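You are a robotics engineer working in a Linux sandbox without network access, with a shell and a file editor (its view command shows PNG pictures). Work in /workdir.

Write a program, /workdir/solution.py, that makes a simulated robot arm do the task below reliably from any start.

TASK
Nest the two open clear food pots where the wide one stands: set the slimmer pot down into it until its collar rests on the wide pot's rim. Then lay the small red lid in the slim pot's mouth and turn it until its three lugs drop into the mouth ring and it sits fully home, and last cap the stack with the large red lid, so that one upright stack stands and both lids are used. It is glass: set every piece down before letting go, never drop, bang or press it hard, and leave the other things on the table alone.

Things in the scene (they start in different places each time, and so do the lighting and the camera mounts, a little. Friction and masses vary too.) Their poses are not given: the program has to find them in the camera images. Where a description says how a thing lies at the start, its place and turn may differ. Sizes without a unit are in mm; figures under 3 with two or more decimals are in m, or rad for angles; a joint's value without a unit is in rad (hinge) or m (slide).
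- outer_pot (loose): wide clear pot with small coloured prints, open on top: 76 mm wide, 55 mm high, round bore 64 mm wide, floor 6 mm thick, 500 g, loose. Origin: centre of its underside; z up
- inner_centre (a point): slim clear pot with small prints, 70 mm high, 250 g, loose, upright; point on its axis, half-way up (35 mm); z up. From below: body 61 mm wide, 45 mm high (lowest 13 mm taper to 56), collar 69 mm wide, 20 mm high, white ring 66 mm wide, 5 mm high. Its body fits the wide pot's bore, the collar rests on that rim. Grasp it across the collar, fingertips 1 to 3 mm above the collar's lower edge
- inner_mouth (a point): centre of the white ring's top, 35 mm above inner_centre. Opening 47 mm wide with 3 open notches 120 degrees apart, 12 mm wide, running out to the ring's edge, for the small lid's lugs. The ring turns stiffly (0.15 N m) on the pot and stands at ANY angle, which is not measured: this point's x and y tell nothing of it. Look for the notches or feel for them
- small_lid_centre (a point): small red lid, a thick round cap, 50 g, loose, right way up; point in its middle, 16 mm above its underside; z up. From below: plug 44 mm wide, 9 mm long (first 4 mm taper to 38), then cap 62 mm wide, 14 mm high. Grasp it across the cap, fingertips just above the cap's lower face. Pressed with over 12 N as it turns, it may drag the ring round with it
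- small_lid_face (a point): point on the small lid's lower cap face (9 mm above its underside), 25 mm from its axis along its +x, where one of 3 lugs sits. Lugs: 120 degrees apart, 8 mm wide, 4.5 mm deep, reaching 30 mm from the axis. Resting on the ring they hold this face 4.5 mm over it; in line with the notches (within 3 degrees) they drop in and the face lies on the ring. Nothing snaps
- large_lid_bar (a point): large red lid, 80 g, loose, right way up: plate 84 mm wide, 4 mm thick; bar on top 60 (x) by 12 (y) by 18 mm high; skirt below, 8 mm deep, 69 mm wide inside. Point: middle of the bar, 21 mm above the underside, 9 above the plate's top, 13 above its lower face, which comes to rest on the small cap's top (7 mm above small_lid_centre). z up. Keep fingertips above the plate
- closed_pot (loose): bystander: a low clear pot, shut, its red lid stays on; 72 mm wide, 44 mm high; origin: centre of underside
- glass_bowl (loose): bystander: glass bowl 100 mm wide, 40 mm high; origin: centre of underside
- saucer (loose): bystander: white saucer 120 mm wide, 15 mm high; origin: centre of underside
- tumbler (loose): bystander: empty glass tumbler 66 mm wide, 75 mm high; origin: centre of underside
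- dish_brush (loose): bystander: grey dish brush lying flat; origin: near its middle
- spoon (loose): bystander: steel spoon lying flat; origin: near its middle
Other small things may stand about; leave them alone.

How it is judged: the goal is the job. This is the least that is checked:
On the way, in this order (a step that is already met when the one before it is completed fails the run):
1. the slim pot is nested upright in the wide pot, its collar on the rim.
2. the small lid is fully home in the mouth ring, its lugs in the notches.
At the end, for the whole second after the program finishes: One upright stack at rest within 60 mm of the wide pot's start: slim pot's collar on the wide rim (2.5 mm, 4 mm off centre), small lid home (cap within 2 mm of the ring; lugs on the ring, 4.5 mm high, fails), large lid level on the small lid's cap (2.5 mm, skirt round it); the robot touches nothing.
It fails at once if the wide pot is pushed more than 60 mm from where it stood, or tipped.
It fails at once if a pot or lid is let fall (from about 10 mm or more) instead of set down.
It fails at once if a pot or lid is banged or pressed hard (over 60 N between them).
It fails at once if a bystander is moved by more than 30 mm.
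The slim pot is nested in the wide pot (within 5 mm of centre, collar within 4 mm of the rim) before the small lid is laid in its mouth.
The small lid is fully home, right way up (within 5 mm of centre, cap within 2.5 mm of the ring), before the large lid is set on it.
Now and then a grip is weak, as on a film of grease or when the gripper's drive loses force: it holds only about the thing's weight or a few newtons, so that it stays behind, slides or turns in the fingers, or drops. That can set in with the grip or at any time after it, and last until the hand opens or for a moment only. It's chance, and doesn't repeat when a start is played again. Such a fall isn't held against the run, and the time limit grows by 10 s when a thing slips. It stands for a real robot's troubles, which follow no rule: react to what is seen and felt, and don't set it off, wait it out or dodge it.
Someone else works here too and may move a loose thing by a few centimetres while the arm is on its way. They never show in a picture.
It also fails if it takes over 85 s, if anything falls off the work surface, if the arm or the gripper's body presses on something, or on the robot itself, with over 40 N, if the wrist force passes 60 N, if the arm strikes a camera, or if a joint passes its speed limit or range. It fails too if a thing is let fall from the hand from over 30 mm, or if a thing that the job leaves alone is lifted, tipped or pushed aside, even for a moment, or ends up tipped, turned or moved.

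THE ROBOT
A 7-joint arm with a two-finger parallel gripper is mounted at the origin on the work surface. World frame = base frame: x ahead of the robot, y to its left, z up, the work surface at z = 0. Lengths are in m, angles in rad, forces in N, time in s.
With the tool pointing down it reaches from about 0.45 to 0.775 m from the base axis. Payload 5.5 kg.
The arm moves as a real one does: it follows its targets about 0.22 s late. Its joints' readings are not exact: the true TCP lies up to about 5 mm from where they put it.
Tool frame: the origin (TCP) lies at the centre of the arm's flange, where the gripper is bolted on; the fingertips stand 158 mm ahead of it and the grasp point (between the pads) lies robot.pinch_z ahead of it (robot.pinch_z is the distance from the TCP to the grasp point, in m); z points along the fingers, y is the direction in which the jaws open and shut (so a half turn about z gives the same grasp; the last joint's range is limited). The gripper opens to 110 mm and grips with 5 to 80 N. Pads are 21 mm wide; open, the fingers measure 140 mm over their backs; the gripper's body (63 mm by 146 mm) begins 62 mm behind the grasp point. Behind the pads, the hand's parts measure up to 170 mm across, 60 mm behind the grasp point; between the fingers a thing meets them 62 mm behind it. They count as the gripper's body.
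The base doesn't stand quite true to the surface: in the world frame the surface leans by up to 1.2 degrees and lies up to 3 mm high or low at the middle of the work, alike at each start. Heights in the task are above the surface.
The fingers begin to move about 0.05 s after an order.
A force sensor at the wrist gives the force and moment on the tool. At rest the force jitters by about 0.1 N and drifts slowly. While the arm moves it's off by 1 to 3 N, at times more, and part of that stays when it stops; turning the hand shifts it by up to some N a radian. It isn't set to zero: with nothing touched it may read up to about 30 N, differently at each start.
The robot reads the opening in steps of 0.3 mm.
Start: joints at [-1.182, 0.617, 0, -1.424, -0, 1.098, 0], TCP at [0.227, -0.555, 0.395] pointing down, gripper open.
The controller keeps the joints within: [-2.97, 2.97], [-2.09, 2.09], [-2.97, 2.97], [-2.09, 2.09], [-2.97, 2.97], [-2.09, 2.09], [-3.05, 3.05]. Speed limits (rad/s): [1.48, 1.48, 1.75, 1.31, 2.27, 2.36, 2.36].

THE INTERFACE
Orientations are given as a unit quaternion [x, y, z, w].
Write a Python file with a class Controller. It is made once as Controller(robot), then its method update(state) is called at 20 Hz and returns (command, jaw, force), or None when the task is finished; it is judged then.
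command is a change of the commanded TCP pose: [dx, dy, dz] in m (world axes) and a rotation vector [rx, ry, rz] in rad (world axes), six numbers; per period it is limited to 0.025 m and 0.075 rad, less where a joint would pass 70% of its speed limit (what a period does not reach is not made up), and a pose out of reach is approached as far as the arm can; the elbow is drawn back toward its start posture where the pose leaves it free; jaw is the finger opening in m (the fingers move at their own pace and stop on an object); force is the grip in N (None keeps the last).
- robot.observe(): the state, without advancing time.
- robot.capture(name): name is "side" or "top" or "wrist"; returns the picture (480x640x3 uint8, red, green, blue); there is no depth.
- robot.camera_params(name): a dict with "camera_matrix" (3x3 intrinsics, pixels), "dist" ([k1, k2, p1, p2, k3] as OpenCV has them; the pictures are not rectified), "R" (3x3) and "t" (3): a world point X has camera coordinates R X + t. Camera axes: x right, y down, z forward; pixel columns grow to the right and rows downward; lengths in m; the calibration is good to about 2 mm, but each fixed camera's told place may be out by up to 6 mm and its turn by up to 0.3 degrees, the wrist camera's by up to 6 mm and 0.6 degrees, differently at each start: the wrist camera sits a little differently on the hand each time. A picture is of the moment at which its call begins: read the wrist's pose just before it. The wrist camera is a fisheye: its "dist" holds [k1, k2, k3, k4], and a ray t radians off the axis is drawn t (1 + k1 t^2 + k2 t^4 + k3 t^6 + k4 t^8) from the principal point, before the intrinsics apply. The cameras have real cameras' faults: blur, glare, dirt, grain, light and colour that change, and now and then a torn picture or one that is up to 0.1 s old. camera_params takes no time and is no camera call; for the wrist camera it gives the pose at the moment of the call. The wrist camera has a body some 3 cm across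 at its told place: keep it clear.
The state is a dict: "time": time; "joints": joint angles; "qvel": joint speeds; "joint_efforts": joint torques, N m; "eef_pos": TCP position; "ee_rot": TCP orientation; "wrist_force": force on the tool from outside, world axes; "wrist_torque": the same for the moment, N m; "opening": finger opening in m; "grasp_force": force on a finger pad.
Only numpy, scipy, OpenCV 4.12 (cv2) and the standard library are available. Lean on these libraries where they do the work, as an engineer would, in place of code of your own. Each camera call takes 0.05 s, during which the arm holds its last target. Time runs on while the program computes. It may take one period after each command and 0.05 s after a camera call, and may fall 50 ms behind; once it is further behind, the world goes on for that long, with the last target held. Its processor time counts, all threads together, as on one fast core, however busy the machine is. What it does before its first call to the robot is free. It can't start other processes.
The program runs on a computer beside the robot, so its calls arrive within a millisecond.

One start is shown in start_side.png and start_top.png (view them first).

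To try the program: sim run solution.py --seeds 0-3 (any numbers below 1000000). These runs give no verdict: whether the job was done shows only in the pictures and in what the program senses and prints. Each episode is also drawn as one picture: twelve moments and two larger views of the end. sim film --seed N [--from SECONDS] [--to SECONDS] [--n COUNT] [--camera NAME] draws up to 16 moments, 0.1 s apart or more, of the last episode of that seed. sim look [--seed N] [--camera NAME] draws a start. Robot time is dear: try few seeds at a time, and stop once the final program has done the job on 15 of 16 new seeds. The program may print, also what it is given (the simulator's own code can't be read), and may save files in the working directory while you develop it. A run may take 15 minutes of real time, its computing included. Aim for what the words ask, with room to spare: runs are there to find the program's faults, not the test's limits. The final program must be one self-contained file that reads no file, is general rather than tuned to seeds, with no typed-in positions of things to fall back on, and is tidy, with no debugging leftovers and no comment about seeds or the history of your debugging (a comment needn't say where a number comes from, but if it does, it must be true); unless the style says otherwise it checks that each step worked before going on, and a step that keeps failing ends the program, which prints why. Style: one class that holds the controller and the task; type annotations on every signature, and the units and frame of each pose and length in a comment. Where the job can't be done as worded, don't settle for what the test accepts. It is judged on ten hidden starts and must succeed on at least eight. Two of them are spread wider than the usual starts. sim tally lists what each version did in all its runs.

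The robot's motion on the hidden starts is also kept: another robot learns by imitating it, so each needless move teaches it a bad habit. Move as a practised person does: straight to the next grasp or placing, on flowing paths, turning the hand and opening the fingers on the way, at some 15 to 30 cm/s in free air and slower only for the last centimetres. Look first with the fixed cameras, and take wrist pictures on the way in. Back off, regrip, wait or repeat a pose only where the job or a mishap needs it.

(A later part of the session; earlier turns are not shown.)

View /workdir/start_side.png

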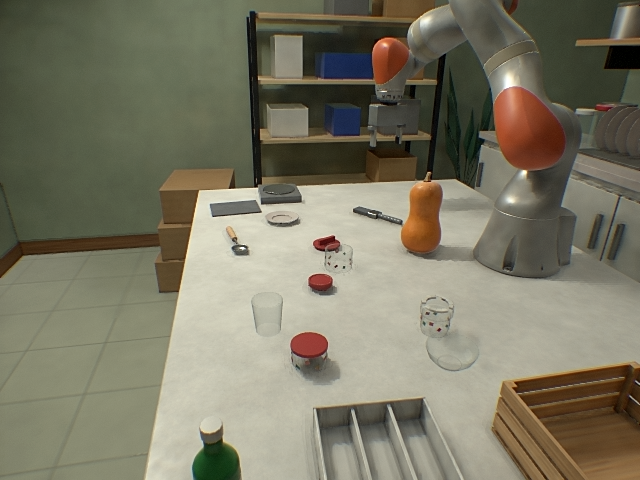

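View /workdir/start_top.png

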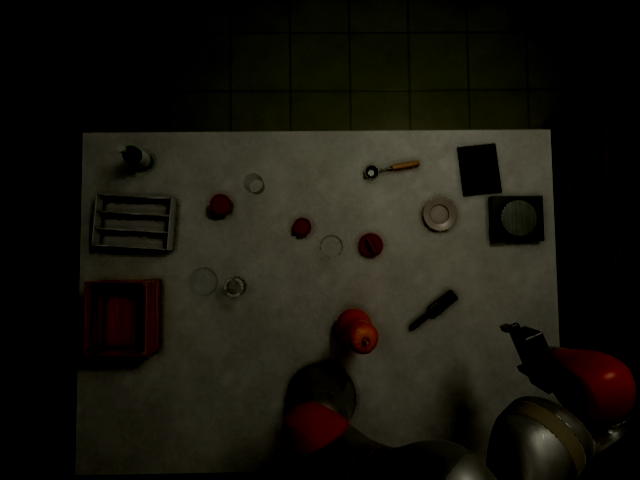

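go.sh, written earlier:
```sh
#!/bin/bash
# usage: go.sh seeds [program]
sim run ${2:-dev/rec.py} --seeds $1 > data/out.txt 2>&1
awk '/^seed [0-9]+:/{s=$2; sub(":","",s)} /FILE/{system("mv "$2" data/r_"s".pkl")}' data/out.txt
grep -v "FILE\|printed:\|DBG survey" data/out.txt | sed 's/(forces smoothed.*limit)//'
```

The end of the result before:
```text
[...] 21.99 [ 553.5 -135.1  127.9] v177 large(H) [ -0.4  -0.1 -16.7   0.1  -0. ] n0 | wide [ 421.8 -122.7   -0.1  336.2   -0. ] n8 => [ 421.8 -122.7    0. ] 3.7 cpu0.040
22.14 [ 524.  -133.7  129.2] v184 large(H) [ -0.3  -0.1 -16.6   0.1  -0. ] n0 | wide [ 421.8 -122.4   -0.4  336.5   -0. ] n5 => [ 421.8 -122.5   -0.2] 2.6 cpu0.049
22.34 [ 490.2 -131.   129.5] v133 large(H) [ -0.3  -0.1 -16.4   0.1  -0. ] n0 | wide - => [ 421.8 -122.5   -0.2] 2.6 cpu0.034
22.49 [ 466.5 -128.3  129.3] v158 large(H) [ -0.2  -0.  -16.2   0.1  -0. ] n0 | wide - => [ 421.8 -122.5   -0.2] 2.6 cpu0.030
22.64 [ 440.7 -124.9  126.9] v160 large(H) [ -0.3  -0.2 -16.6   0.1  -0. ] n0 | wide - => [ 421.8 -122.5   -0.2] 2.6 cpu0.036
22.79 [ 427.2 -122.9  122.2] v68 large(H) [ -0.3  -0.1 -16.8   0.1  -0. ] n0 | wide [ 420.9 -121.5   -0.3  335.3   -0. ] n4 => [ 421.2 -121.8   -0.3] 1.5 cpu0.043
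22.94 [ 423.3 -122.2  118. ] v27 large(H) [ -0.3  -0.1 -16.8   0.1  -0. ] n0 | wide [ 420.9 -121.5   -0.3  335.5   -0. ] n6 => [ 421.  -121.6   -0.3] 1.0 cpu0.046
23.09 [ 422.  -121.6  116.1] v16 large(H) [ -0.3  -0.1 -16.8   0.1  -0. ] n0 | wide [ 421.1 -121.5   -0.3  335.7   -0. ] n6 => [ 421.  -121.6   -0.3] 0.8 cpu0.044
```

```bash
cd /workdir && cat > dev/mk.py <<'E'
import sys
base=open('dev/rec.py').read()
open('dev/inj.py','w').write(base.replace("    def inject(s,out): return out\n",f'''    fired={{}}
    def inject(s,out):
        n=s.held
        if n and n not in s.fired:
            h=s.pos[2]+s.offset[2]-s.pieces[n].pos[2]; d=np.linalg.norm(s.pos[:2]-s.pieces[n].pos[:2]); w=np.linalg.norm(s.pos[:2]-s.pieces['wide'].pos[:2])
            if {sys.argv[1]}: s.fired[n]=s.time; print(f'INJECT {{n}} {{s.time:.1f}} h {{h:.3f}}')
        for m,t in s.fired.items():
            if s.time<t+.25: return out[0],S.MOVES[m].width+.003,out[2]
        return out
'''))
E
python3 dev/mk.py "h>.002" && dev/go.sh 30 dev/inj.py; python3 dev/mk.py "d>.05" && dev/go.sh 31 dev/inj.py
```

```text
seed 30: ran (34.66 s, 0.46 s of it while the program computed)
  peaks : {'wrist_N': 10.11, 'joint_speed': 0.47}
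    INJECT slim 5.7 h 0.002
    6.7 JUMP slim 6.5 [-3.  9.  1.] | seen [-20.7 167.8  -8.8]
    6.7 s, slim pot: it slipped out of the fingers.
    10.8 slim touch 1.9 slide [0. 0. 0.] | seen [-0.2 -0.7 -0.6]
    INJECT small 13.5 h 0.003
    14.5  | seen [-176.8 -187.7  -73.2]
    14.5 s, small lid: it slipped out of the fingers.
    20.2 small touch -1.6 slide [0. 0. 0.] | seen [0.9 0.4 2. ]
    20.2 s, small lid: it lies [0.9 0.4 2. ] mm from its seat.
    21.9 small touch -2.7 slide [0. 0. 0.] | seen [1.  0.1 2.1]
    21.9 s, small lid: it lies [1.  0.1 2.1] mm from its seat.
    25.3 small touch -2.7 slide [0. 0. 0.]; small touch -1.2 slide [0. 0. 0.] | seen [ 0.7  0.2 -1.3]
    INJECT large 27.7 h 0.002
    28.7  | seen [  71.6 -138.6  -85.3]
    28.7 s, large lid: it slipped out of the fingers.
    32.7 large touch 0.6 slide [0. 0. 0.] | seen [-0.2 -0.5 -0.5]
    The stack is complete after 33.4 s.
1 run
seed 31: stopped at 5.48 s: the force at the wrist passed 60 N (5.48 s, 0.19 s of it while the program computed)
  peaks : {'wrist_N': 60.76, 'joint_speed': 0.45}; upsets: ['inner_pot was moved 18 mm at 2.5 s']
    INJECT slim 5.0 h 0.077
1 run
```

```bash
cd /workdir && python3 dev/tr.py 31 4.8 5.6; python3 dev/show.py 30 13.0 20.3 | cut -c1-220;  python3 dev/tr.py 30 17.5 25.3 | awk 'NR%2==0' | cut -c1-170
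```

```bash
cd /workdir && sim film --seed 31 --from 4.7 --to 5.5 --n 8
```

```text
4.84 _place/_travel/_steer        [ 634.84 -136.44  128.58] ref 132.64 yaw -41.3/-41.3 fz -1.16 [-7.32 -2.68] tz -0.150 op 67.8 g 40.0
4.94 _place/_travel/_steer        [ 619.81 -140.17  131.51] ref 131.69 yaw -41.3/-41.3 fz -1.79 [-9.27 -2.72] tz -0.152 op 67.8 g 40.0
4.99 _place/_travel/_steer        [ 612.57 -141.75  132.19] ref 129.93 yaw -41.3/-41.3 fz -2.03 [-7.11 -2.86] tz -0.158 op 67.8 g 40.0
5.09 _place/_travel/_steer        [ 596.64 -143.78  132.43] ref 127.38 yaw -41.3/-41.3 fz -2.95 [-9.5  -3.31] tz -0.149 op 67.8 g 40.0
5.14 _place/_travel/_steer        [ 589.25 -144.37  132.23] ref 123.98 yaw -41.3/-41.3 fz 0.79 [-7.43 -3.51] tz -0.156 op 70.4 g 0.0
5.24 _place/_travel/_steer        [ 573.07 -145.01  129.9 ] ref 119.93 yaw -41.3/-41.3 fz 0.08 [-10.04  -4.36] tz -0.149 op 72.0 g 0.0
5.29 _place/_travel/_steer        [ 566.22 -145.14  128.2 ] ref 117.68 yaw -41.3/-41.3 fz 1.14 [-10.35  -3.5 ] tz -0.162 op 72.0 g 0.0
5.39 _place/_put_back/_open/_stee [ 558.47 -144.99  123.8 ] ref 115.88 yaw -41.3/-41.3 fz 34.42 [-13.02   3.02] tz 0.067 op 61.2 g 17.2
5.44 _place/_put_back/_open/_stee [ 556.97 -144.85  122.26] ref 115.40 yaw -41.2/-41.3 fz 59.89 [-12.32   6.2 ] tz 0.155 op 59.6 g 29.8
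13.35 [414.7 -85.3  11.2] v0 small(H) [  0.1  -0.2 -12.1 -10.5  -0. ] n0 | wide - => [591.  104.5   0.4] 0.6 cpu0.023
13.60 [414.6 -85.2  22. ] v100 small(H) [ -0.4   1.1 -24.5 -10.5  -0. ] n0 | wide - => [591.  104.5   0.4] 0.6 cpu0.023
13.85 [415.5 -85.2  66.2] v192 small(H) - | wide - => [591.  104.5   0.4] 0.6 cpu0.021
14.40 [441.8 -69.1 113.7] v17 small [413.9 -83.9  -1.9  -0.   -0. ] n0 => [414.  -83.9  -1.9] 1.3 cpu0.026
14.50 [442.4 -68.6 114.3] v9 small [414.1 -83.9  -1.8  -0.    0. ] n0 => [414.1 -83.9  -1.8] 1.0 cpu0.024
14.60 [442.6 -68.5 114.6] v4 small [414.  -83.8  -1.8  -0.   -0. ] n0 => [414.1 -83.9  -1.8] 0.8 cpu0.020
14.75 [437.5 -71.6 108.5] v89 small [413.8 -83.8  -2.1  -0.   -0. ] n0 => [414.  -83.8  -1.9] 0.8 cpu0.021
14.90 [424.  -79.3  92.5] v152 small [413.7 -83.8  -2.1  -0.   -0. ] n0 => [414.  -83.8  -1.9] 0.8 cpu0.022
15.05 [416.9 -82.9  70.9] v144 small [414.1 -83.8  -0.8  -0.    0. ] n0 => [414.  -83.8  -1.6] 0.8 cpu0.022
15.20 [414.9 -83.7  48.6] v142 small [414.3 -83.9  -0.3  -0.    0. ] n0 => [414.1 -83.9  -1.3] 0.7 cpu0.025
15.35 [414.4 -83.8  27.3] v127 small [414.4 -83.9   0.   -0.    0. ] n0 => [414.2 -83.9  -0.9] 0.7 cpu0.017
15.85 [414.2 -83.9  10.9] v0 small(H) [  0.3  -0.1 -11.6 -11.5  -0. ] n0 | wide - => [591.  104.5   0.4] 0.6 cpu0.021
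16.10 [414.1 -83.9  21.6] v100 small(H) [  0.1  -0.1 -11.9 -11.5  -0. ] n0 | wide - => [591.  104.5   0.4] 0.6 cpu0.021
16.35 [414.8 -84.   65.8] v192 small(H) [  0.   -0.2 -12.2 -11.5  -0. ] n0 | wide - => [591.  104.5   0.4] 0.6 cpu0.023
16.60 [427.  -76.9 101.6] v153 small(H) [ -0.1  -0.3 -12.1 -11.5  -0. ] n0 | wide - => [591.  104.5   0.4] 0.6 cpu0.025
16.85 [468.3 -49.  110.8] v251 small(H) [  0.3  -0.6 -10.9 -11.5   0. ] n0 | wide [593.5 107.4   0.4  27.7   0. ] n6 => [591.  104.5   0.4] 0.6 cpu0.037
17.10 [516.6  -5.  111.7] v264 small(H) [  0.1  -0.3 -11.8 -11.5   0. ] n0 | wide [598.5 112.7   0.7  28.3   0. ] n13 => [591.  104.5   0.4] 0.6 cpu0.043
17.25 [542.4  25.  111.8] v245 small(H) [  0.3  -0.7 -10.8 -11.5   0. ] n0 | wide [591.7 105.6   0.7  28.4  -0. ] n11 => [591.  104.5   0.4] 0.6 cpu0.027
17.40 [563.6  54.3 111.8] v219 small(H) [  0.3  -0.7 -10.7 -11.5   0. ] n0 | wide [599.8 117.8   0.6  28.7  -0. ] n8 => [591.  104.5   0.4] 0.6 cpu0.041
17.55 [578.3  78.6 111. ] v164 small(H) [  0.2  -0.4 -11.3 -11.5   0. ] n0 | wide [593.7 109.5   0.5  28.2   0. ] n7 => [591.  104.5   0.4] 0.6 cpu0.037
17.70 [587.   95.4 108.2] v103 small(H) [  0.1  -0.3 -11.6 -11.5   0. ] n0 | wide [591.5 105.    0.2  27.5   0. ] n7 => [591.1 104.6   0.4] 0.7 cpu0.026
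17.85 [590.1 101.9 103.1] v49 small(H) [  0.1  -0.2 -11.9 -11.5   0. ] n0 | wide [591.1 104.8   0.5  27.4  -0. ] n10 => [591.1 104.6   0.4] 0.7 cpu0.025
20.10 [590.8 103.7  85.8] v1 small [591.8 104.1  73.3  -0.    0. ] n0 | slim [591.  104.5  10.3 150.3   0. ] n3 | wide [591.1 104.5   0.4  27.4  -0. ] n5 => [591.8 104.1  73.3] 0.5 cpu0.049
20.25 [590.8 103.7  85.8] v0 small [591.8 104.2  73.3  -0.    0. ] n0 | slim [590.7 104.6  10.5 149.6  -0. ] n4 | wide [591.1 104.4   0.3  27.7   0. ] n5 => [591.8 104.2  73.3] 0.4 cpu0.050
17.55 _place/_travel/_steer        [578.3   78.65 111.01] ref 105.60 yaw 11.5/11.5 fz 8.05 [ 1.63 -6.27] tz 0.013 op 61.5 g 15.0
17.70 _place/_travel/_steer        [587.02  95.44 108.24] ref 96.76 yaw 11.5/11.5 fz 8.43 [ 2.49 -5.96] tz 0.034 op 61.5 g 15.0
17.85 _place/_lower/_lower/_steer  [590.05 101.9  103.11] ref 91.07 yaw 11.5/11.5 fz 8.50 [ 1.56 -6.63] tz 0.002 op 61.5 g 15.0
18.00 _place/_lower/_lower/_steer  [590.65 103.4   94.85] ref 89.66 yaw 11.5/11.5 fz 7.23 [ 1.35 -7.02] tz 0.015 op 61.5 g 15.0
18.10 _place/_lower/_lower/_steer  [590.71 103.61  91.65] ref 88.96 yaw 11.5/11.5 fz 7.05 [ 1.33 -6.9 ] tz 0.004 op 61.5 g 15.0
18.20 _place/_lower/_lower/_steer  [590.75 103.66  90.  ] ref 88.51 yaw 11.5/11.5 fz 7.22 [ 1.54 -7.36] tz 0.018 op 61.5 g 15.0
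18.30 _place/_lower/_lower/_steer  [590.78 103.69  89.12] ref 88.06 yaw 11.5/11.5 fz 7.09 [ 1.46 -7.2 ] tz 0.003 op 61.5 g 15.0
18.40 _place/_lower/_lower/_steer  [590.78 103.69  88.53] ref 87.61 yaw 11.5/11.5 fz 7.41 [ 1.15 -6.99] tz 0.006 op 61.5 g 15.0
18.50 _place/_lower/_lower/_steer  [590.79 103.68  88.04] ref 87.16 yaw 11.5/11.5 fz 7.34 [ 1.02 -7.  ] tz 0.005 op 61.5 g 15.0
18.60 _place/_lower/_lower/_steer  [590.79 103.7   87.56] ref 86.71 yaw 11.5/11.5 fz 7.51 [ 1.29 -7.23] tz -0.006 op 61.5 g 15.0
18.70 _place/_lower/_lower/_steer  [590.79 103.69  87.11] ref 86.26 yaw 11.5/11.5 fz 7.69 [ 1.32 -6.96] tz 0.005 op 61.5 g 15.0
18.80 _place/_lower/_lower/_steer  [590.79 103.69  86.66] ref 85.81 yaw 11.5/11.5 fz 7.85 [ 0.98 -7.07] tz 0.008 op 61.5 g 15.0
18.90 _place/_lower/_lower/_steer  [590.84 103.7   86.25] ref 85.36 yaw 11.5/11.5 fz 9.65 [ 1.2  -6.92] tz -0.005 op 61.5 g 15.0
19.00 _place/_turn_home            [590.91 103.71  85.87] ref 86.07 yaw 11.5/11.5 fz 9.70 [ 2.12 -7.14] tz -0.025 op 61.5 g 15.0
19.10 _place/_turn_home            [590.92 103.7   85.76] ref 86.07 yaw 11.5/11.5 fz 9.67 [ 1.9  -7.19] tz -0.022 op 61.5 g 15.0
19.20 _place/_turn_home            [590.88 103.7   85.9 ] ref 86.07 yaw 11.5/11.5 fz 8.98 [ 1.78 -7.34] tz -0.011 op 61.5 g 15.0
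19.30 _place/_turn_home            [590.87 103.69  86.  ] ref 86.04 yaw 11.5/11.5 fz 8.85 [ 1.64 -7.32] tz -0.017 op 61.5 g 15.0
19.40 _place/_turn_home            [590.86 103.69  86.06] ref 85.99 yaw 11.5/11.5 fz 8.91 [ 1.47 -7.35] tz -0.010 op 61.5 g 15.0
19.50 _place/_turn_home            [590.87 103.68  86.06] ref 85.95 yaw 11.5/11.5 fz 8.79 [ 1.6  -7.15] tz -0.005 op 61.5 g 15.0
19.60 _place/_turn_home            [590.87 103.69  86.04] ref 85.90 yaw 11.5/11.5 fz 8.95 [ 1.65 -7.35] tz -0.004 op 61.5 g 15.0
19.70 _place/_turn_home            [590.87 103.68  86.01] ref 85.85 yaw 11.5/11.5 fz 8.90 [ 1.71 -7.37] tz -0.008 op 61.5 g 15.0
19.80 _place/_turn_home            [590.89 103.69  85.97] ref 85.81 yaw 11.5/11.5 fz 9.28 [ 1.69 -7.28] tz -0.014 op 61.5 g 15.0
19.90 _place/_turn_home            [590.89 103.7   85.94] ref 85.76 yaw 11.5/11.5 fz 9.33 [ 1.79 -7.35] tz -0.014 op 61.5 g 15.0
20.00 _place/_open/_steer          [590.91 103.7   85.91] ref 85.76 yaw 11.5/11.5 fz 9.62 [ 1.9 -7.4] tz -0.018 op 61.5 g 15.0
20.10 _place/_open/_steer          [590.81 103.7   85.8 ] ref 85.76 yaw 11.5/11.5 fz 8.16 [ 1.13 -7.28] tz 0.001 op 73.5 g 0.0
20.40 _pick                        [590.8  103.69  85.76] ref 85.76 yaw 11.5/11.5 fz 8.19 [ 1.15 -7.24] tz -0.000 op 76.1 g 0.0
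20.50 _place/_lower/_lower/_steer  [590.81 103.69  85.77] ref 85.54 yaw 11.5/11.5 fz 8.77 [ 1.27 -7.32] tz -0.005 op 61.5 g 15.0
20.60 _place/_lower/_lower/_steer  [590.83 103.69  85.75] ref 85.09 yaw 11.5/11.5 fz 9.10 [ 1.05 -7.38] tz 0.004 op 61.5 g 15.0
20.70 _place/_turn_home            [590.84 103.69  85.52] ref 85.63 yaw 11.5/11.5 fz 13.01 [ 0.22 -7.43] tz 0.023 op 61.5 g 15.0
20.80 _place/_turn_home            [590.83 103.69  85.47] ref 85.63 yaw 11.5/11.5 fz 12.92 [ 0.18 -7.56] tz 0.003 op 61.5 g 15.0
20.90 _place/_turn_home            [590.82 103.7   85.56] ref 85.63 yaw 11.5/11.5 fz 11.34 [ 0.56 -7.37] tz 0.024 op 61.5 g 15.0
21.00 _place/_turn_home            [590.83 103.7   85.63] ref 85.62 yaw 11.5/11.5 fz 10.43 [ 0.88 -7.22] tz 0.006 op 61.5 g 15.0
21.10 _place/_turn_home            [590.82 103.7   85.66] ref 85.58 yaw 11.5/11.5 fz 10.13 [ 1.05 -7.21] tz 0.025 op 61.5 g 15.0
21.20 _place/_turn_home            [590.82 103.7   85.65] ref 85.54 yaw 11.5/11.5 fz 10.07 [ 1.04 -7.16] tz 0.006 op 61.5 g 15.0
21.30 _place/_turn_home            [590.83 103.7   85.64] ref 85.50 yaw 11.5/11.5 fz 10.53 [ 0.95 -7.19] tz 0.001 op 61.5 g 15.0
21.40 _place/_turn_home            [590.84 103.69  85.62] ref 85.46 yaw 11.5/11.5 fz 10.73 [ 0.87 -7.22] tz 0.011 op 61.5 g 15.0
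21.50 _place/_turn_home            [590.83 103.71  85.59] ref 85.43 yaw 11.5/11.5 fz 11.04 [ 0.79 -7.31] tz 0.009 op 61.5 g 15.0
21.60 _place/_turn_home            [590.85 103.7   85.57] ref 85.40 yaw 11.5/11.5 fz 11.54 [ 0.77 -7.19] tz 0.010 op 61.5 g 15.0
21.70 _place/_open/_steer          [590.85 103.71  85.55] ref 85.40 yaw 11.5/11.5 fz 11.83 [ 0.78 -7.15] tz 0.012 op 61.5 g 15.0
21.80 _place/_open/_steer          [590.8  103.69  85.42] ref 85.40 yaw 11.5/11.5 fz 8.26 [ 1.57 -7.07] tz 0.015 op 73.5 g 0.0
22.05 _pick                        [590.8 103.7  85.4] ref 85.40 yaw 11.5/11.5 fz 8.18 [ 1.37 -6.99] tz 0.007 op 76.1 g 0.0
22.15 _place/_lower/_lower/_steer  [590.8  103.69  85.4 ] ref 85.18 yaw 11.5/11.5 fz 8.08 [ 1.54 -7.2 ] tz 0.011 op 61.5 g 15.0
22.25 _place/_lower/_lower/_steer  [590.81 103.7   85.37] ref 84.73 yaw 11.5/11.5 fz 8.73 [ 1.5  -7.06] tz 0.020 op 61.5 g 15.0
22.35 _place/_turn_home            [590.83 103.69  85.13] ref 85.13 yaw 11.5/11.5 fz 12.13 [ 0.28 -7.19] tz 0.027 op 61.5 g 15.0
22.45 _place/_turn_home            [590.85 103.69  84.91] ref 85.13 yaw 11.5/11.5 fz 15.24 [-0.73 -7.46] tz 0.023 op 61.5 g 15.0
22.55 _place/_turn_home            [590.82 103.69  85.01] ref 85.13 yaw 11.5/11.5 fz 12.98 [-0.13 -7.4 ] tz 0.003 op 61.5 g 15.0
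22.65 _place/_turn_home            [590.83 103.68  85.11] ref 85.13 yaw 11.5/11.5 fz 11.61 [ 0.43 -7.27] tz 0.008 op 61.5 g 15.0
22.75 _place/_turn_home            [590.84 103.69  85.16] ref 85.10 yaw 11.5/11.5 fz 11.14 [ 0.5  -7.25] tz 0.009 op 61.5 g 15.0
22.85 _place/_turn_home            [590.83 103.69  85.18] ref 85.07 yaw 11.5/11.5 fz 10.83 [ 0.65 -7.32] tz 0.005 op 61.5 g 15.0
22.95 _place/_turn_home            [590.83 103.69  85.17] ref 85.04 yaw 11.5/11.5 fz 10.97 [ 0.38 -7.4 ] tz 0.011 op 61.5 g 15.0
23.05 _place/_turn_home            [590.83 103.69  85.16] ref 85.01 yaw 11.5/11.5 fz 11.21 [ 0.54 -7.34] tz -0.014 op 61.5 g 15.0
23.15 _place/_turn_home            [590.84 103.69  85.14] ref 84.98 yaw 11.5/11.5 fz 11.45 [ 0.46 -7.32] tz -0.011 op 61.5 g 15.0
23.25 _place/_turn_home            [590.85 103.69  85.12] ref 84.96 yaw 11.5/11.5 fz 11.65 [ 0.45 -7.5 ] tz 0.007 op 61.5 g 15.0
23.35 _place/_turn_home            [590.85 103.69  85.1 ] ref 84.94 yaw 11.5/10.6 fz 12.19 [ 0.29 -7.47] tz -0.004 op 61.5 g 15.0
23.45 _place/_turn_home            [590.84 103.72  85.08] ref 84.92 yaw 11.3/8.6 fz 12.27 [ 0.26 -7.17] tz 0.039 op 61.5 g 15.0
23.55 _place/_turn_home            [590.87 103.72  85.06] ref 84.89 yaw 10.7/5.6 fz 11.28 [ 1.14 -7.12] tz 0.053 op 61.5 g 15.0
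23.65 _place/_turn_home/_lower/_lo [590.81 103.77  84.95] ref 84.44 yaw 9.2/6.1 fz 8.85 [ 0.84 -6.42] tz 0.031 op 61.5 g 15.0
23.75 _place/_turn_home/_lower/_lo [590.78 103.82  84.76] ref 83.99 yaw 7.6/6.1 fz 9.63 [ 0.65 -6.46] tz 0.042 op 61.5 g 15.0
23.85 _place/_turn_home/_lower/_lo [590.78 103.86  84.43] ref 83.54 yaw 6.7/6.1 fz 11.18 [-0.26 -6.4 ] tz 0.044 op 61.5 g 15.0
23.95 _place/_turn_home/_lower/_lo [590.76 103.86  84.04] ref 83.09 yaw 6.4/6.1 fz 12.13 [-0.29 -6.78] tz 0.069 op 61.5 g 15.0
24.05 _place/_turn_home            [590.76 103.81  83.62] ref 83.83 yaw 6.2/6.1 fz 13.03 [-0.89 -7.69] tz 0.085 op 61.5 g 15.0
24.15 _place/_turn_home            [590.76 103.78  83.54] ref 83.83 yaw 6.1/6.1 fz 13.60 [-1.1  -7.67] tz 0.082 op 61.5 g 15.0
24.25 _place/_turn_home            [590.74 103.81  83.69] ref 83.83 yaw 6.1/6.1 fz 11.97 [-0.93 -7.07] tz 0.070 op 61.5 g 15.0
24.35 _place/_turn_home            [590.77 103.83  83.8 ] ref 83.81 yaw 6.1/6.1 fz 11.10 [-0.48 -7.1 ] tz 0.074 op 61.5 g 15.0
24.45 _place/_turn_home            [590.76 103.82  83.84] ref 83.78 yaw 6.1/6.1 fz 10.87 [-0.18 -7.02] tz 0.061 op 61.5 g 15.0
24.55 _place/_turn_home            [590.77 103.82  83.85] ref 83.75 yaw 6.1/6.1 fz 10.67 [ 0.01 -7.1 ] tz 0.056 op 61.5 g 15.0
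24.65 _place/_turn_home            [590.77 103.82  83.85] ref 83.71 yaw 6.1/6.1 fz 10.70 [-0.16 -7.09] tz 0.051 op 61.5 g 15.0
24.75 _place/_turn_home            [590.76 103.83  83.82] ref 83.68 yaw 6.1/6.1 fz 10.94 [-0.21 -7.03] tz 0.061 op 61.5 g 15.0
24.85 _place/_turn_home            [590.77 103.82  83.8 ] ref 83.65 yaw 6.1/6.1 fz 11.21 [-0.13 -7.04] tz 0.066 op 61.5 g 15.0
24.95 _place/_turn_home            [590.78 103.82  83.77] ref 83.62 yaw 6.1/6.1 fz 11.39 [-0.15 -7.19] tz 0.074 op 61.5 g 15.0
25.05 _place/_open/_steer          [590.79 103.83  83.75] ref 83.62 yaw 6.1/6.1 fz 11.62 [-0.16 -6.99] tz 0.058 op 61.5 g 15.0
25.15 _place/_open/_steer          [590.79 103.8   83.65] ref 83.62 yaw 6.1/6.1 fz 8.01 [ 1.3  -7.07] tz 0.038 op 73.5 g 0.0
```

```text
picture: /workdir/pics/part_1_31.png
```

View /workdir/pics/part_1_31.png

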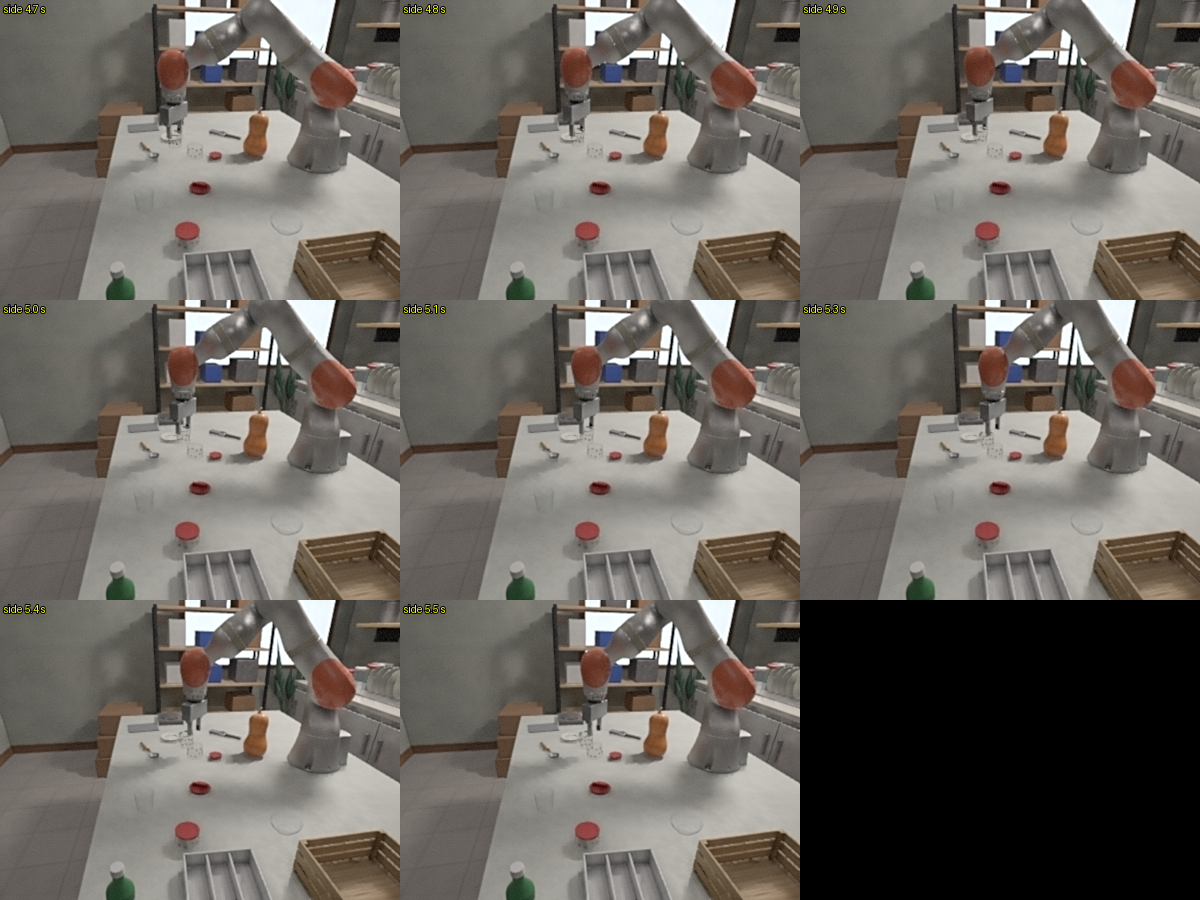

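```bash
cd /workdir && python3 - <<'E'
import sys; sys.path.insert(0,'dev')
from ed import Ed
e=Ed()
e.fn('_turn_home','''
    def _turn_home(self, zero: float, seat: float) -> Steps:
        """Turn the small lid under a light press until its lugs drop, and follow them down.

        zero is the force (N) read with nothing touched, seat the fingertips' height (m, table frame)
        with the lid home. Returns whether the lugs went in.
        """
        axis = self.ref[:2] + (self._turn(self.ref[3]) @ self.offset)[:2]  # m, table frame
        roomy = -np.sign(self._wrap(self.ref[3] - np.arctan2(axis[1], axis[0]))) or 1.0
        ends = [self.ref[3] + 2.6 * roomy]  # rad, table frame
        if self.pos[2] < seat + 0.75 * LUG_DEPTH:  # one lug is in already: the others' notches may lie just behind
            ends.insert(0, self.ref[3] - 0.17 * roomy)

        def lead(yaw: float, z: float) -> None:
            self.ref = np.r_[axis - (self._turn(yaw) @ self.offset)[:2], z, yaw]

        rate, since, deadline, presses = 0.0, self.time, self.time + 9.0, deque(maxlen=4)
        for end in ends:
            way = np.sign(end - self.ref[3])
            while way * (end - self.ref[3]) > 0 and self.time < deadline and self._is_gripped():
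                press = self.lift_forces[-1] - zero
                if rate and press < 0.4 * np.median(presses):
                    lead(self.yaw + 0.07 * np.sign(self.yaw_rate), self.ref[2])  # on to the middle of the notches
                    ring = self.pos[2]
                    yield from self._lower(ring, ring - LUG_DEPTH - 0.0015, 4.5)
                    if self.pos[2] < max(ring - 0.6 * LUG_DEPTH, seat + 0.25 * LUG_DEPTH):
                        return True
                    rate, since = 0.0, self.time
                    continue
                presses.append(press)
                settled = self.time > since + 0.33
                if rate or settled and 0.6 * PRESS < press < 1.6 * PRESS or self.time > since + 0.8:
                    rate = min(rate + 2.0 * self.dt, 0.55)
                rise = settled * np.clip(press - PRESS, -6, 15) * 1e-4  # m/s
                lead(self.ref[3] + way * rate * self.dt, self.ref[2] + rise * self.dt)
                yield
        return False
''')
e.r("self._turn_home(zero)","self._turn_home(zero, seat)")
e.r('''            piece.pos[2] = wide.level + (move.seat if on_stack else 0.0)
''','''            piece.pos[2] = wide.level + (move.seat if on_stack else 0.0)
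            self.ref[2], self.ref_rate[2] = self.pos[2] + 0.01, 0.0  # keep off the fallen piece
''')
e.save()
E
python3 dev/mk.py "d>.05 and w>.11" && dev/go.sh 32-33 dev/inj.py
```

```text
seed 32: ran (33.43 s, 0.28 s of it while the program computed)
  peaks : {'wrist_N': 22.4, 'joint_speed': 0.53}
    INJECT slim 4.8 h 0.083
    5.8 JUMP slim 5.7 [ 39. -43.  -0.] | seen [107.7 -95.2 -12.1]
    5.8 s, slim pot: it slipped out of the fingers.
    10.7 slim touch 0.4 slide [-1.3  0.1  0.2] | seen [-0.2 -0.4 -0.5]
    INJECT small 14.1 h 0.098
    15.2 JUMP small 11.5 [ 6. -6.  0.]; JUMP small 15.0 [ 52. -10.   2.]; JUMP small 15.1 [-14.   1.   5.] | seen [ 78.1  -8.5 -68.7]
    15.2 s, small lid: it slipped out of the fingers.
    21.7 small touch 1.6 slide [0. 0. 0.]; small touch -4.5 slide [0. 0. 0.] | seen [-0.1  0.   0.8]
    INJECT large 25.7 h 0.113
    26.9 JUMP large 23.5 [ -1. -11.  -1.]; JUMP large 26.7 [19. 47.  2.] | seen [ 66.4 164.2 -84. ]
    26.9 s, large lid: it slipped out of the fingers.
    31.5 JUMP wide 29.5 [ -4. -11.   1.]; JUMP wide 29.7 [ 4. 12.  0.]; large touch 0.6 slide [0. 0. 0.] | seen [-0.1  0.1 -0.6]
    The stack is complete after 32.1 s.
seed 33: ran (33.78 s, 0.28 s of it while the program computed)
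  peaks : {'wrist_N': 11.01, 'joint_speed': 0.43}; upsets: ['inner_pot was moved 18 mm at 3.4 s']
    7.7 JUMP slim 3.5 [21. -0. -0.]; slim touch 0.2 slide [0. 0. 0.] | seen [ 0.3  0.4 -0.1]
    11.3  | seen [-172.3 -281.1  -72. ]
    11.3 s, small lid: it slipped out of the fingers.
    INJECT small 13.1 h 0.098
    14.3 JUMP small 14.1 [-40. -61.  -1.] | seen [ -99.1 -215.6  -72.2]
    14.3 s, small lid: it slipped out of the fingers.
    22.5 small touch -0.8 slide [ 0.  -0.1 -5.4]; small touch -4.4 slide [ 0.  -0.1 -5.4] | seen [-0.1 -0.1 -1.4]
    INJECT large 26.3 h 0.113
    27.2 JUMP large 27.1 [ 3. 55. -1.] | seen [ 17.8 130.1 -85.7]
    27.2 s, large lid: it slipped out of the fingers.
    31.8 large touch 0.6 slide [0. 0. 0.] | seen [-0.2  0.3 -0.3]
    The stack is complete after 32.5 s.
2 run
```

```bash
cd /workdir && python3 - <<'E'
base=open('dev/rec.py').read()
open('dev/inj.py','w').write(base.replace("    def inject(s,out): return out\n",'''    fired=set(); rng=np.random.default_rng(os.getpid())
    def inject(s,out):
        for n in s.watch:
            p=s.pieces[n]; key=(n,s.held)
            if n!='slim' and key not in s.fired and len(s.watch)==1 and .06<np.linalg.norm(s.pos[:2]-p.pos[:2])<.11:
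                s.fired.add(key); a=s.rng.uniform(0,6.28); p.pos=p.pos+[.03*np.cos(a),.03*np.sin(a),0]; p.yaw+=.3; p.recent.clear(); print(f'INJECT {key} {s.time:.1f}')
        return out
'''))
E
dev/go.sh 34-35 dev/inj.py
```

```text
seed 34: ran (27.02 s, 0.32 s of it while the program computed)
  peaks : {'wrist_N': 13.08, 'joint_speed': 0.44}
    INJECT ('wide', 'slim') 4.2
    6.8 JUMP slim 1.6 [ 5.  9. -0.]; JUMP wide 4.6 [-4. 30.  1.]; slim touch 0.0 slide [0. 0. 0.] | seen [-0.2 -1.   1.9]
    INJECT ('small', None) 8.3
    INJECT ('wide', 'small') 11.4
    17.4 JUMP small 8.4 [-26.  39.  -2.]; JUMP small 8.6 [  8. -14.   2.]; JUMP wide 11.4 [-21. -22.   0.]; small touch -0.1 slide [0. 0. 0.]; small touch -4.4 slide [0. 0. 0.] | seen [ 0.3 -0.2 -1.5]
    INJECT ('large', None) 17.4
    INJECT ('wide', 'large') 20.4
    25.1 JUMP large 17.5 [14. 28. -0.]; large touch 7.6 slide [0. 0. 0.]; JUMP wide 23.8 [ 7. -4. -0.]; large touch 2.0 slide [0. 0. 0.] | seen [-0.8 -0.1  0. ]
    The stack is complete after 25.7 s.
seed 35: ran (28.22 s, 0.33 s of it while the program computed)
  peaks : {'wrist_N': 17.21, 'joint_speed': 0.56}; upsets: ['inner_pot was moved 22 mm at 2.9 s']
    INJECT ('wide', 'slim') 5.6
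    8.1 JUMP slim 3.0 [  4. -22.  -0.]; JUMP wide 6.0 [-27. -13.   1.]; slim touch 0.4 slide [ 0.  -0.1 -3.4] | seen [-0.1  0.1  0.9]
    INJECT ('small', None) 9.1
    INJECT ('wide', 'small') 11.7
    17.5 JUMP small 8.7 [ 11. -15.   6.]; JUMP small 9.2 [ 4. 32.  2.]; JUMP wide 12.2 [  1. -24.  -0.]; small touch -1.3 slide [0. 0. 0.]; small touch -4.5 slide [0. 0. 0.] | seen [ 0.   0.4 -1.2]
    INJECT ('large', None) 18.7
    INJECT ('wide', 'large') 21.7
    26.3 JUMP large 18.4 [25. -8. -2.]; JUMP large 18.6 [-23.  -3.   3.]; JUMP large 18.8 [24. 18. -1.]; large touch 7.4 slide [0. 0. 0.]; JUMP wide 25.1 [ -0. -13.  -0.]; large touch 1.4 slide [0. 0. 0.] | seen [ 0.4 -0.4 -1. ]
    The stack is complete after 26.9 s.
2 run
```

```bash
cd /workdir && python3 dev/show.py 35 20.5 26 | sed 's/large(H)[^|]*|//' | cut -c1-200;  python3 dev/show.py 34 20 24.5 | sed 's/large(H)[^|]*|//'| cut -c1-200
```

View /workdir/pics/a.png

```text
20.66 [651.6  87.   71.2] v206  wide - => [441.8 -87.5   0.7] 0.7 cpu0.023
20.91 [648.2  82.3 113.2] v145  wide - => [441.8 -87.5   0.7] 0.7 cpu0.026
21.16 [624.5  51.4 127.8] v214  wide [443.2 -88.3   0.6 156.3  -0. ] n7 => [441.8 -87.5   0.7] 0.7 cpu0.027
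21.41 [583.3   6.7 129.3] v257  wide [435.  -95.9   0.7 157.    0. ] n5 => [441.8 -87.5   0.7] 0.7 cpu0.033
21.56 [553.5 -20.2 129.5] v245  wide [442.6 -88.4   0.5 156.9  -0. ] n5 => [441.9 -87.5   0.7] 0.8 cpu0.038
21.71 [524.8 -42.1 129.5] v224  wide - => [425.  -62.7   0.7] 0.8 cpu0.042
21.86 [495.7 -60.7 129.5] v215  wide - => [425.  -62.7   0.7] 0.8 cpu0.033
22.01 [466.8 -69.8 129.2] v185  wide - => [425.  -62.7   0.7] 0.8 cpu0.037
22.16 [441.5 -66.6 126.8] v150  wide - => [425.  -62.7   0.7] 0.8 cpu0.033
22.31 [429.3 -63.4 122.1] v64  wide - => [425.  -62.7   0.7] 0.8 cpu0.031
22.46 [426.  -62.5 117.8] v25  wide - => [425.  -62.7   0.7] 0.8 cpu0.033
22.61 [425.1 -62.3 116.3] v6  wide - => [425.  -62.7   0.7] 0.8 cpu0.033
22.91 [424.9 -62.1 106.6] v34  wide - => [425.  -62.7   0.7] 10.0 cpu0.027
23.06 [424.9 -62.2 108.6] v34  wide - => [425.  -62.7   0.7] 10.0 cpu0.025
23.21 [425.  -62.3 113.7] v25  wide - => [425.  -62.7   0.7] 10.0 cpu0.030
23.36 [425.  -62.3 115.4] v7  wide - => [425.  -62.7   0.7] 10.0 cpu0.032
23.51 [424.9 -62.3 115.8] v1  wide - => [425.  -62.7   0.7] 10.0 cpu0.030
23.66 [424.9 -62.3 115.9] v0  wide - => [425.  -62.7   0.7] 10.0 cpu0.030
23.81 [424.9 -62.3 115.9] v0  wide - => [425.  -62.7   0.7] 10.0 cpu0.028
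23.96 [424.9 -62.3 115.9] v0  wide - => [425.  -62.7   0.7] 10.0 cpu0.022
24.11 [424.9 -62.3 115.9] v0  wide - => [425.  -62.7   0.7] 10.0 cpu0.033
24.26 [424.9 -62.3 115.9] v0  wide - => [425.  -62.7   0.7] 10.0 cpu0.030
24.41 [424.9 -62.3 115.9] v0  wide - => [425.  -62.7   0.7] 10.0 cpu0.029
24.82 [425.2 -62.5 116.3] v12  wide - => [442.5 -75.    0.6] 10.0 cpu0.030
24.98 [433.7 -68.1 121.6] v87  wide - => [442.5 -75.    0.6] 10.0 cpu0.035
25.12 [440.2 -72.8 120.7] v40  wide [442.3 -87.8   0.5 158.   -0. ] n4 => [442.3 -87.8   0.5] 3.1 cpu0.040
25.27 [441.8 -74.6 117.7] v18  wide [442.2 -87.5   0.7 157.5   0. ] n4 => [442.2 -87.6   0.6] 1.2 cpu0.038
25.43 [442.3 -82.4 120.2] v56  wide [441.9 -87.9   0.6 157.8  -0. ] n5 => [442.1 -87.7   0.6] 1.0 cpu0.039
20.10 [607.  -28.2  61.7] v197  wide - => [492.9 -21.1   0.1] 0.6 cpu0.024
20.25 [606.8 -28.2  91.8] v182  wide - => [492.9 -21.1   0.1] 0.6 cpu0.025
20.40 [596.1 -27.7 114.4] v155  wide - => [521.3 -11.7   0.1] 0.6 cpu0.028
20.55 [576.2 -26.4 125.8] v146  wide - => [521.3 -11.7   0.1] 0.6 cpu0.026
20.70 [552.9 -21.1 128.1] v156  wide - => [521.3 -11.7   0.1] 0.6 cpu0.022
20.85 [532.  -15.5 125. ] v122  wide - => [521.3 -11.7   0.1] 0.6 cpu0.026
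21.00 [523.9 -13.4 119.3] v50  wide - => [521.3 -11.7   0.1] 0.6 cpu0.023
21.15 [521.9 -13.  116.1] v16  wide - => [521.3 -11.7   0.1] 0.6 cpu0.023
21.30 [521.4 -12.9 115.3] v4  wide - => [521.3 -11.7   0.1] 0.6 cpu0.022
21.60 [522.1 -12.7 106.2] v32  wide - => [521.3 -11.7   0.1] 10.0 cpu0.026
21.75 [521.4 -12.9 108. ] v32  wide - => [521.3 -11.7   0.1] 10.0 cpu0.026
21.90 [521.4 -12.9 112.9] v25  wide - => [521.3 -11.7   0.1] 10.0 cpu0.026
22.05 [521.4 -12.9 114.6] v6  wide - => [521.3 -11.7   0.1] 10.0 cpu0.024
22.20 [521.3 -12.9 115. ] v2  wide - => [521.3 -11.7   0.1] 10.0 cpu0.028
22.35 [521.3 -12.8 115. ] v0  wide - => [521.3 -11.7   0.1] 10.0 cpu0.025
22.50 [521.3 -12.9 115.1] v0  wide - => [521.3 -11.7   0.1] 10.0 cpu0.028
22.65 [521.3 -12.9 115.1] v0  wide - => [521.3 -11.7   0.1] 10.0 cpu0.030
22.80 [521.3 -12.9 115.1] v0  wide - => [521.3 -11.7   0.1] 10.0 cpu0.025
22.95 [521.3 -12.9 115.1] v0  wide - => [521.3 -11.7   0.1] 10.0 cpu0.025
23.10 [521.3 -12.9 115.1] v0  wide - => [521.3 -11.7   0.1] 10.0 cpu0.026
23.52 [520.8 -12.9 115.5] v14  wide - => [485.  -17.5   0.2] 10.0 cpu0.027
23.67 [510.5 -14.7 122.9] v101  wide - => [485.  -17.5   0.2] 10.0 cpu0.033
23.82 [494.5 -17.4 124.2] v95  wide [492.8 -21.4  -0.1  71.4  -0. ] n5 => [492.4 -21.3  -0.1] 2.2 cpu0.043
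23.97 [487.7 -18.5 120.6] v32  wide [491.1 -21.8  -0.1  71.1  -0. ] n7 => [491.4 -21.6  -0.1] 1.2 cpu0.030
24.12 [490.2 -21.  119.6] v30  wide [493.8 -22.1   0.1  71.2  -0. ] n7 => [491.4 -21.6  -0.1] 1.2 cpu0.030
24.27 [491.2 -22.3 116.3] v18  wide [493.  -21.    0.1  71.   -0. ] n6 => [492.2 -21.3  -0. ] 0.9 cpu0.047
```

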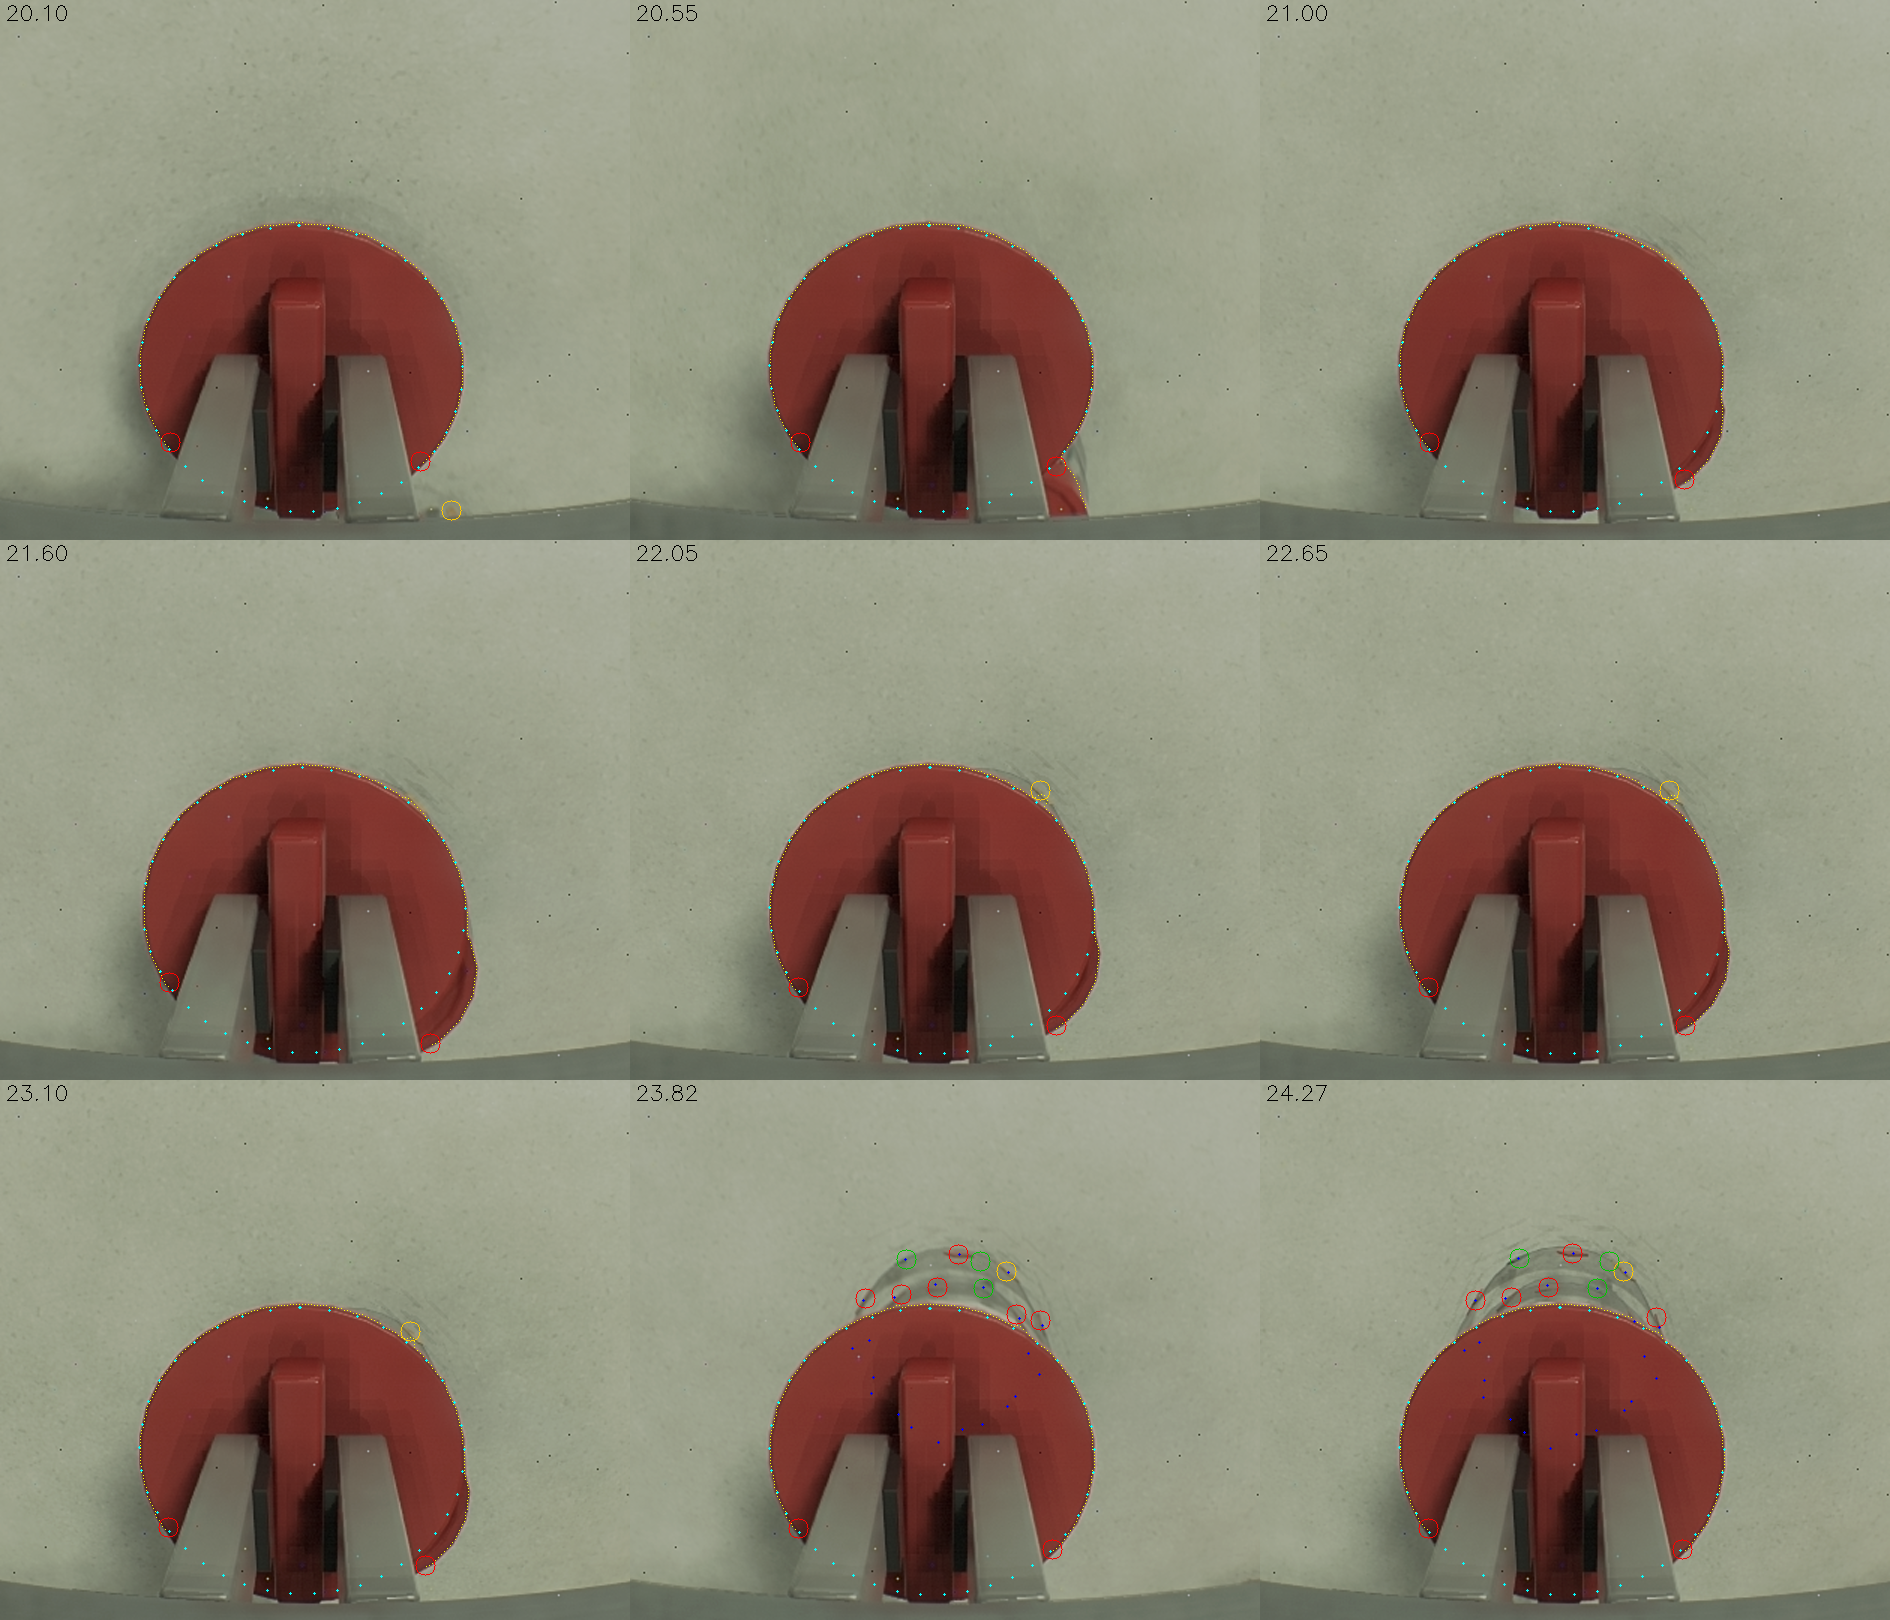

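```bash
cd /workdir && python3 - <<'E'
import sys; sys.path.insert(0,'dev')
from ed import Ed
e=Ed()
e.r('''"""Nest the slim pot in the wide pot, turn the small lid home in its mouth, cap it with the large lid.
''','''"""Nest the slim pot in the wide pot, turn the small lid home in its mouth, cap it with the large lid.
''')
e.r("from itertools import product\n","from itertools import product\nfrom operator import attrgetter\n")
e.r("key=lambda fit: fit.merit, default=None)",'key=attrgetter("merit"), default=None)')
e.r('''        poses = (refine(prior, 0.001), refine(prior + np.r_[jump, 0.0, 0.0, 0.0], 0.004))
        pose = max(poses, key=lambda pose: np.sum(np.exp(-(gaps(pose, rays) / 0.0004) ** 2)))
''','''        poses = (refine(prior, 0.001), refine(prior + np.r_[jump, 0.0, 0.0, 0.0], 0.004))
        pose = poses[np.argmax([np.sum(np.exp(-(gaps(fit, rays) / 0.0004) ** 2)) for fit in poses])]
''')
e.r("if not (self._calibrate_eye() and self._survey(list(SIZES))):","if not (self._calibrate_eye() and any(self._survey(list(SIZES)) for _ in range(ATTEMPTS))):")
e.r('''    "slim": (0.0308, (0.0210, 0.0273, 0.0210, 0.0237, 0.0340, 0.0239, 0.0228, 0.0186, 0.0293, 0.0264, 0.0325)),''','''    "slim": (0.0308, (0.0210, 0.0273, 0.0210, 0.0237, 0.0340, 0.0239, 0.0228, 0.0186, 0.0293, 0.0264, 0.0325)),''')
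e.r('''        in_stack = np.linalg.norm(piece.pos[:2] - wide.pos[:2]) < 0.006 and piece.pos[2] < wide.pos[2] + move.entry - 0.002
''','''        start = piece.pos - wide.pos  # m, table frame
        in_stack = np.linalg.norm(start[:2]) < 0.006 and start[2] < move.entry - 0.002
''')
e.r('''            seat = wide.pos[2] + self.rise + move.seat - self.offset[2]  # m, the fingertips' height with the piece home
''','''            # The fingertips' heights (m, table frame) with the piece home, and at its first touch.
            seat = wide.pos[2] + self.rise + move.seat - self.offset[2]
''')
e.r('''        if not -0.004 < error[2] < (0.0017 if name == "small" and not felt else 0.003) or np.linalg.norm(error[:2]) > 0.005:
''','''        highest = 0.0017 if name == "small" and not felt else 0.003  # m
        if not -0.004 < error[2] < highest or np.linalg.norm(error[:2]) > 0.005:
''')
e.r('''        """Open the jaws and take a fresh look at the piece, which may have left them already, and the pots under it."""''','''        """Open the jaws and look afresh at the piece, which may have left them already, and the pots under it."""''')
e.r('''        if piece.sightings and np.linalg.norm(shift) > 0.0015 and np.linalg.norm((surprise - shift)[:2]) < 0.005 and not moved:
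''','''        late = np.linalg.norm(shift) > 0.0015 and np.linalg.norm((surprise - shift)[:2]) < 0.005
        if piece.sightings and late and not moved:
''')
e.r('''            peaks.append(SimpleNamespace(cell=(i, j), place=GRID_ORIGIN + GRID_STEP * np.array([i, j]), score=value, shift=shift))
''','''            place = GRID_ORIGIN + GRID_STEP * np.array([i, j])
            peaks.append(SimpleNamespace(cell=(i, j), place=place, score=value, shift=shift))
''')
e.save()
E
awk 'length>120{print FILENAME":"FNR": "length": "$0}' solution.py; grep -n "lambda" solution.py; python3 -m pyflakes solution.py 2>&1 | head; python3 - <<'E'
import ast
t=ast.parse(open('/workdir/solution.py').read())
for n in ast.walk(t):
    if isinstance(n,ast.FunctionDef):
        if n.returns is None or any(a.annotation is None and a.arg!='self' for a in n.args.args): print('unannotated',n.name)
E
```

```text
solution.py:596: 121:         """Pixels of points (m, the camera's frame of reference); a fixed camera's are those of its rectified picture."""
solution.py:623: 121:             return Camera(**{**vars(told), "R": cv2.Rodrigues(error[3:])[0] @ told.R, "centre": told.centre + error[:3]})
solution.py:633: 121:         spots = np.rint(pixels[~on_body] + np.einsum("pij,sj->spi", slopes[~on_body], shifts, optimize=True)).astype(int)
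solution.py:639: 122:             rise = sum(cv2.Sobel(soft, -1, 1 - k, k)[spots[..., 1], spots[..., 0]] * normals[~on_body, k] for k in (0, 1))
solution.py:773: 122:         """The share of a pot's prints found with the pot on each grid cell, and its best yaw there (rad, table frame)."""
solution.py:775: 121:         layers = [np.pad(self._on_grid(spots[colour], camera, z), pad) for colour, z in zip(PRINT_COLOURS, prints[:, 2])]
solution.py:906: 122:         spikes = cv2.dilate(cv2.cvtColor(cv2.absdiff(picture, clean), cv2.COLOR_RGB2GRAY), np.ones((3, 3), np.uint8)) > 10
solution.py:944: 125:             _, labels, boxes, _ = cv2.connectedComponentsWithStats(((strength > threshold) & (hidden == 0)).astype(np.uint8))
```

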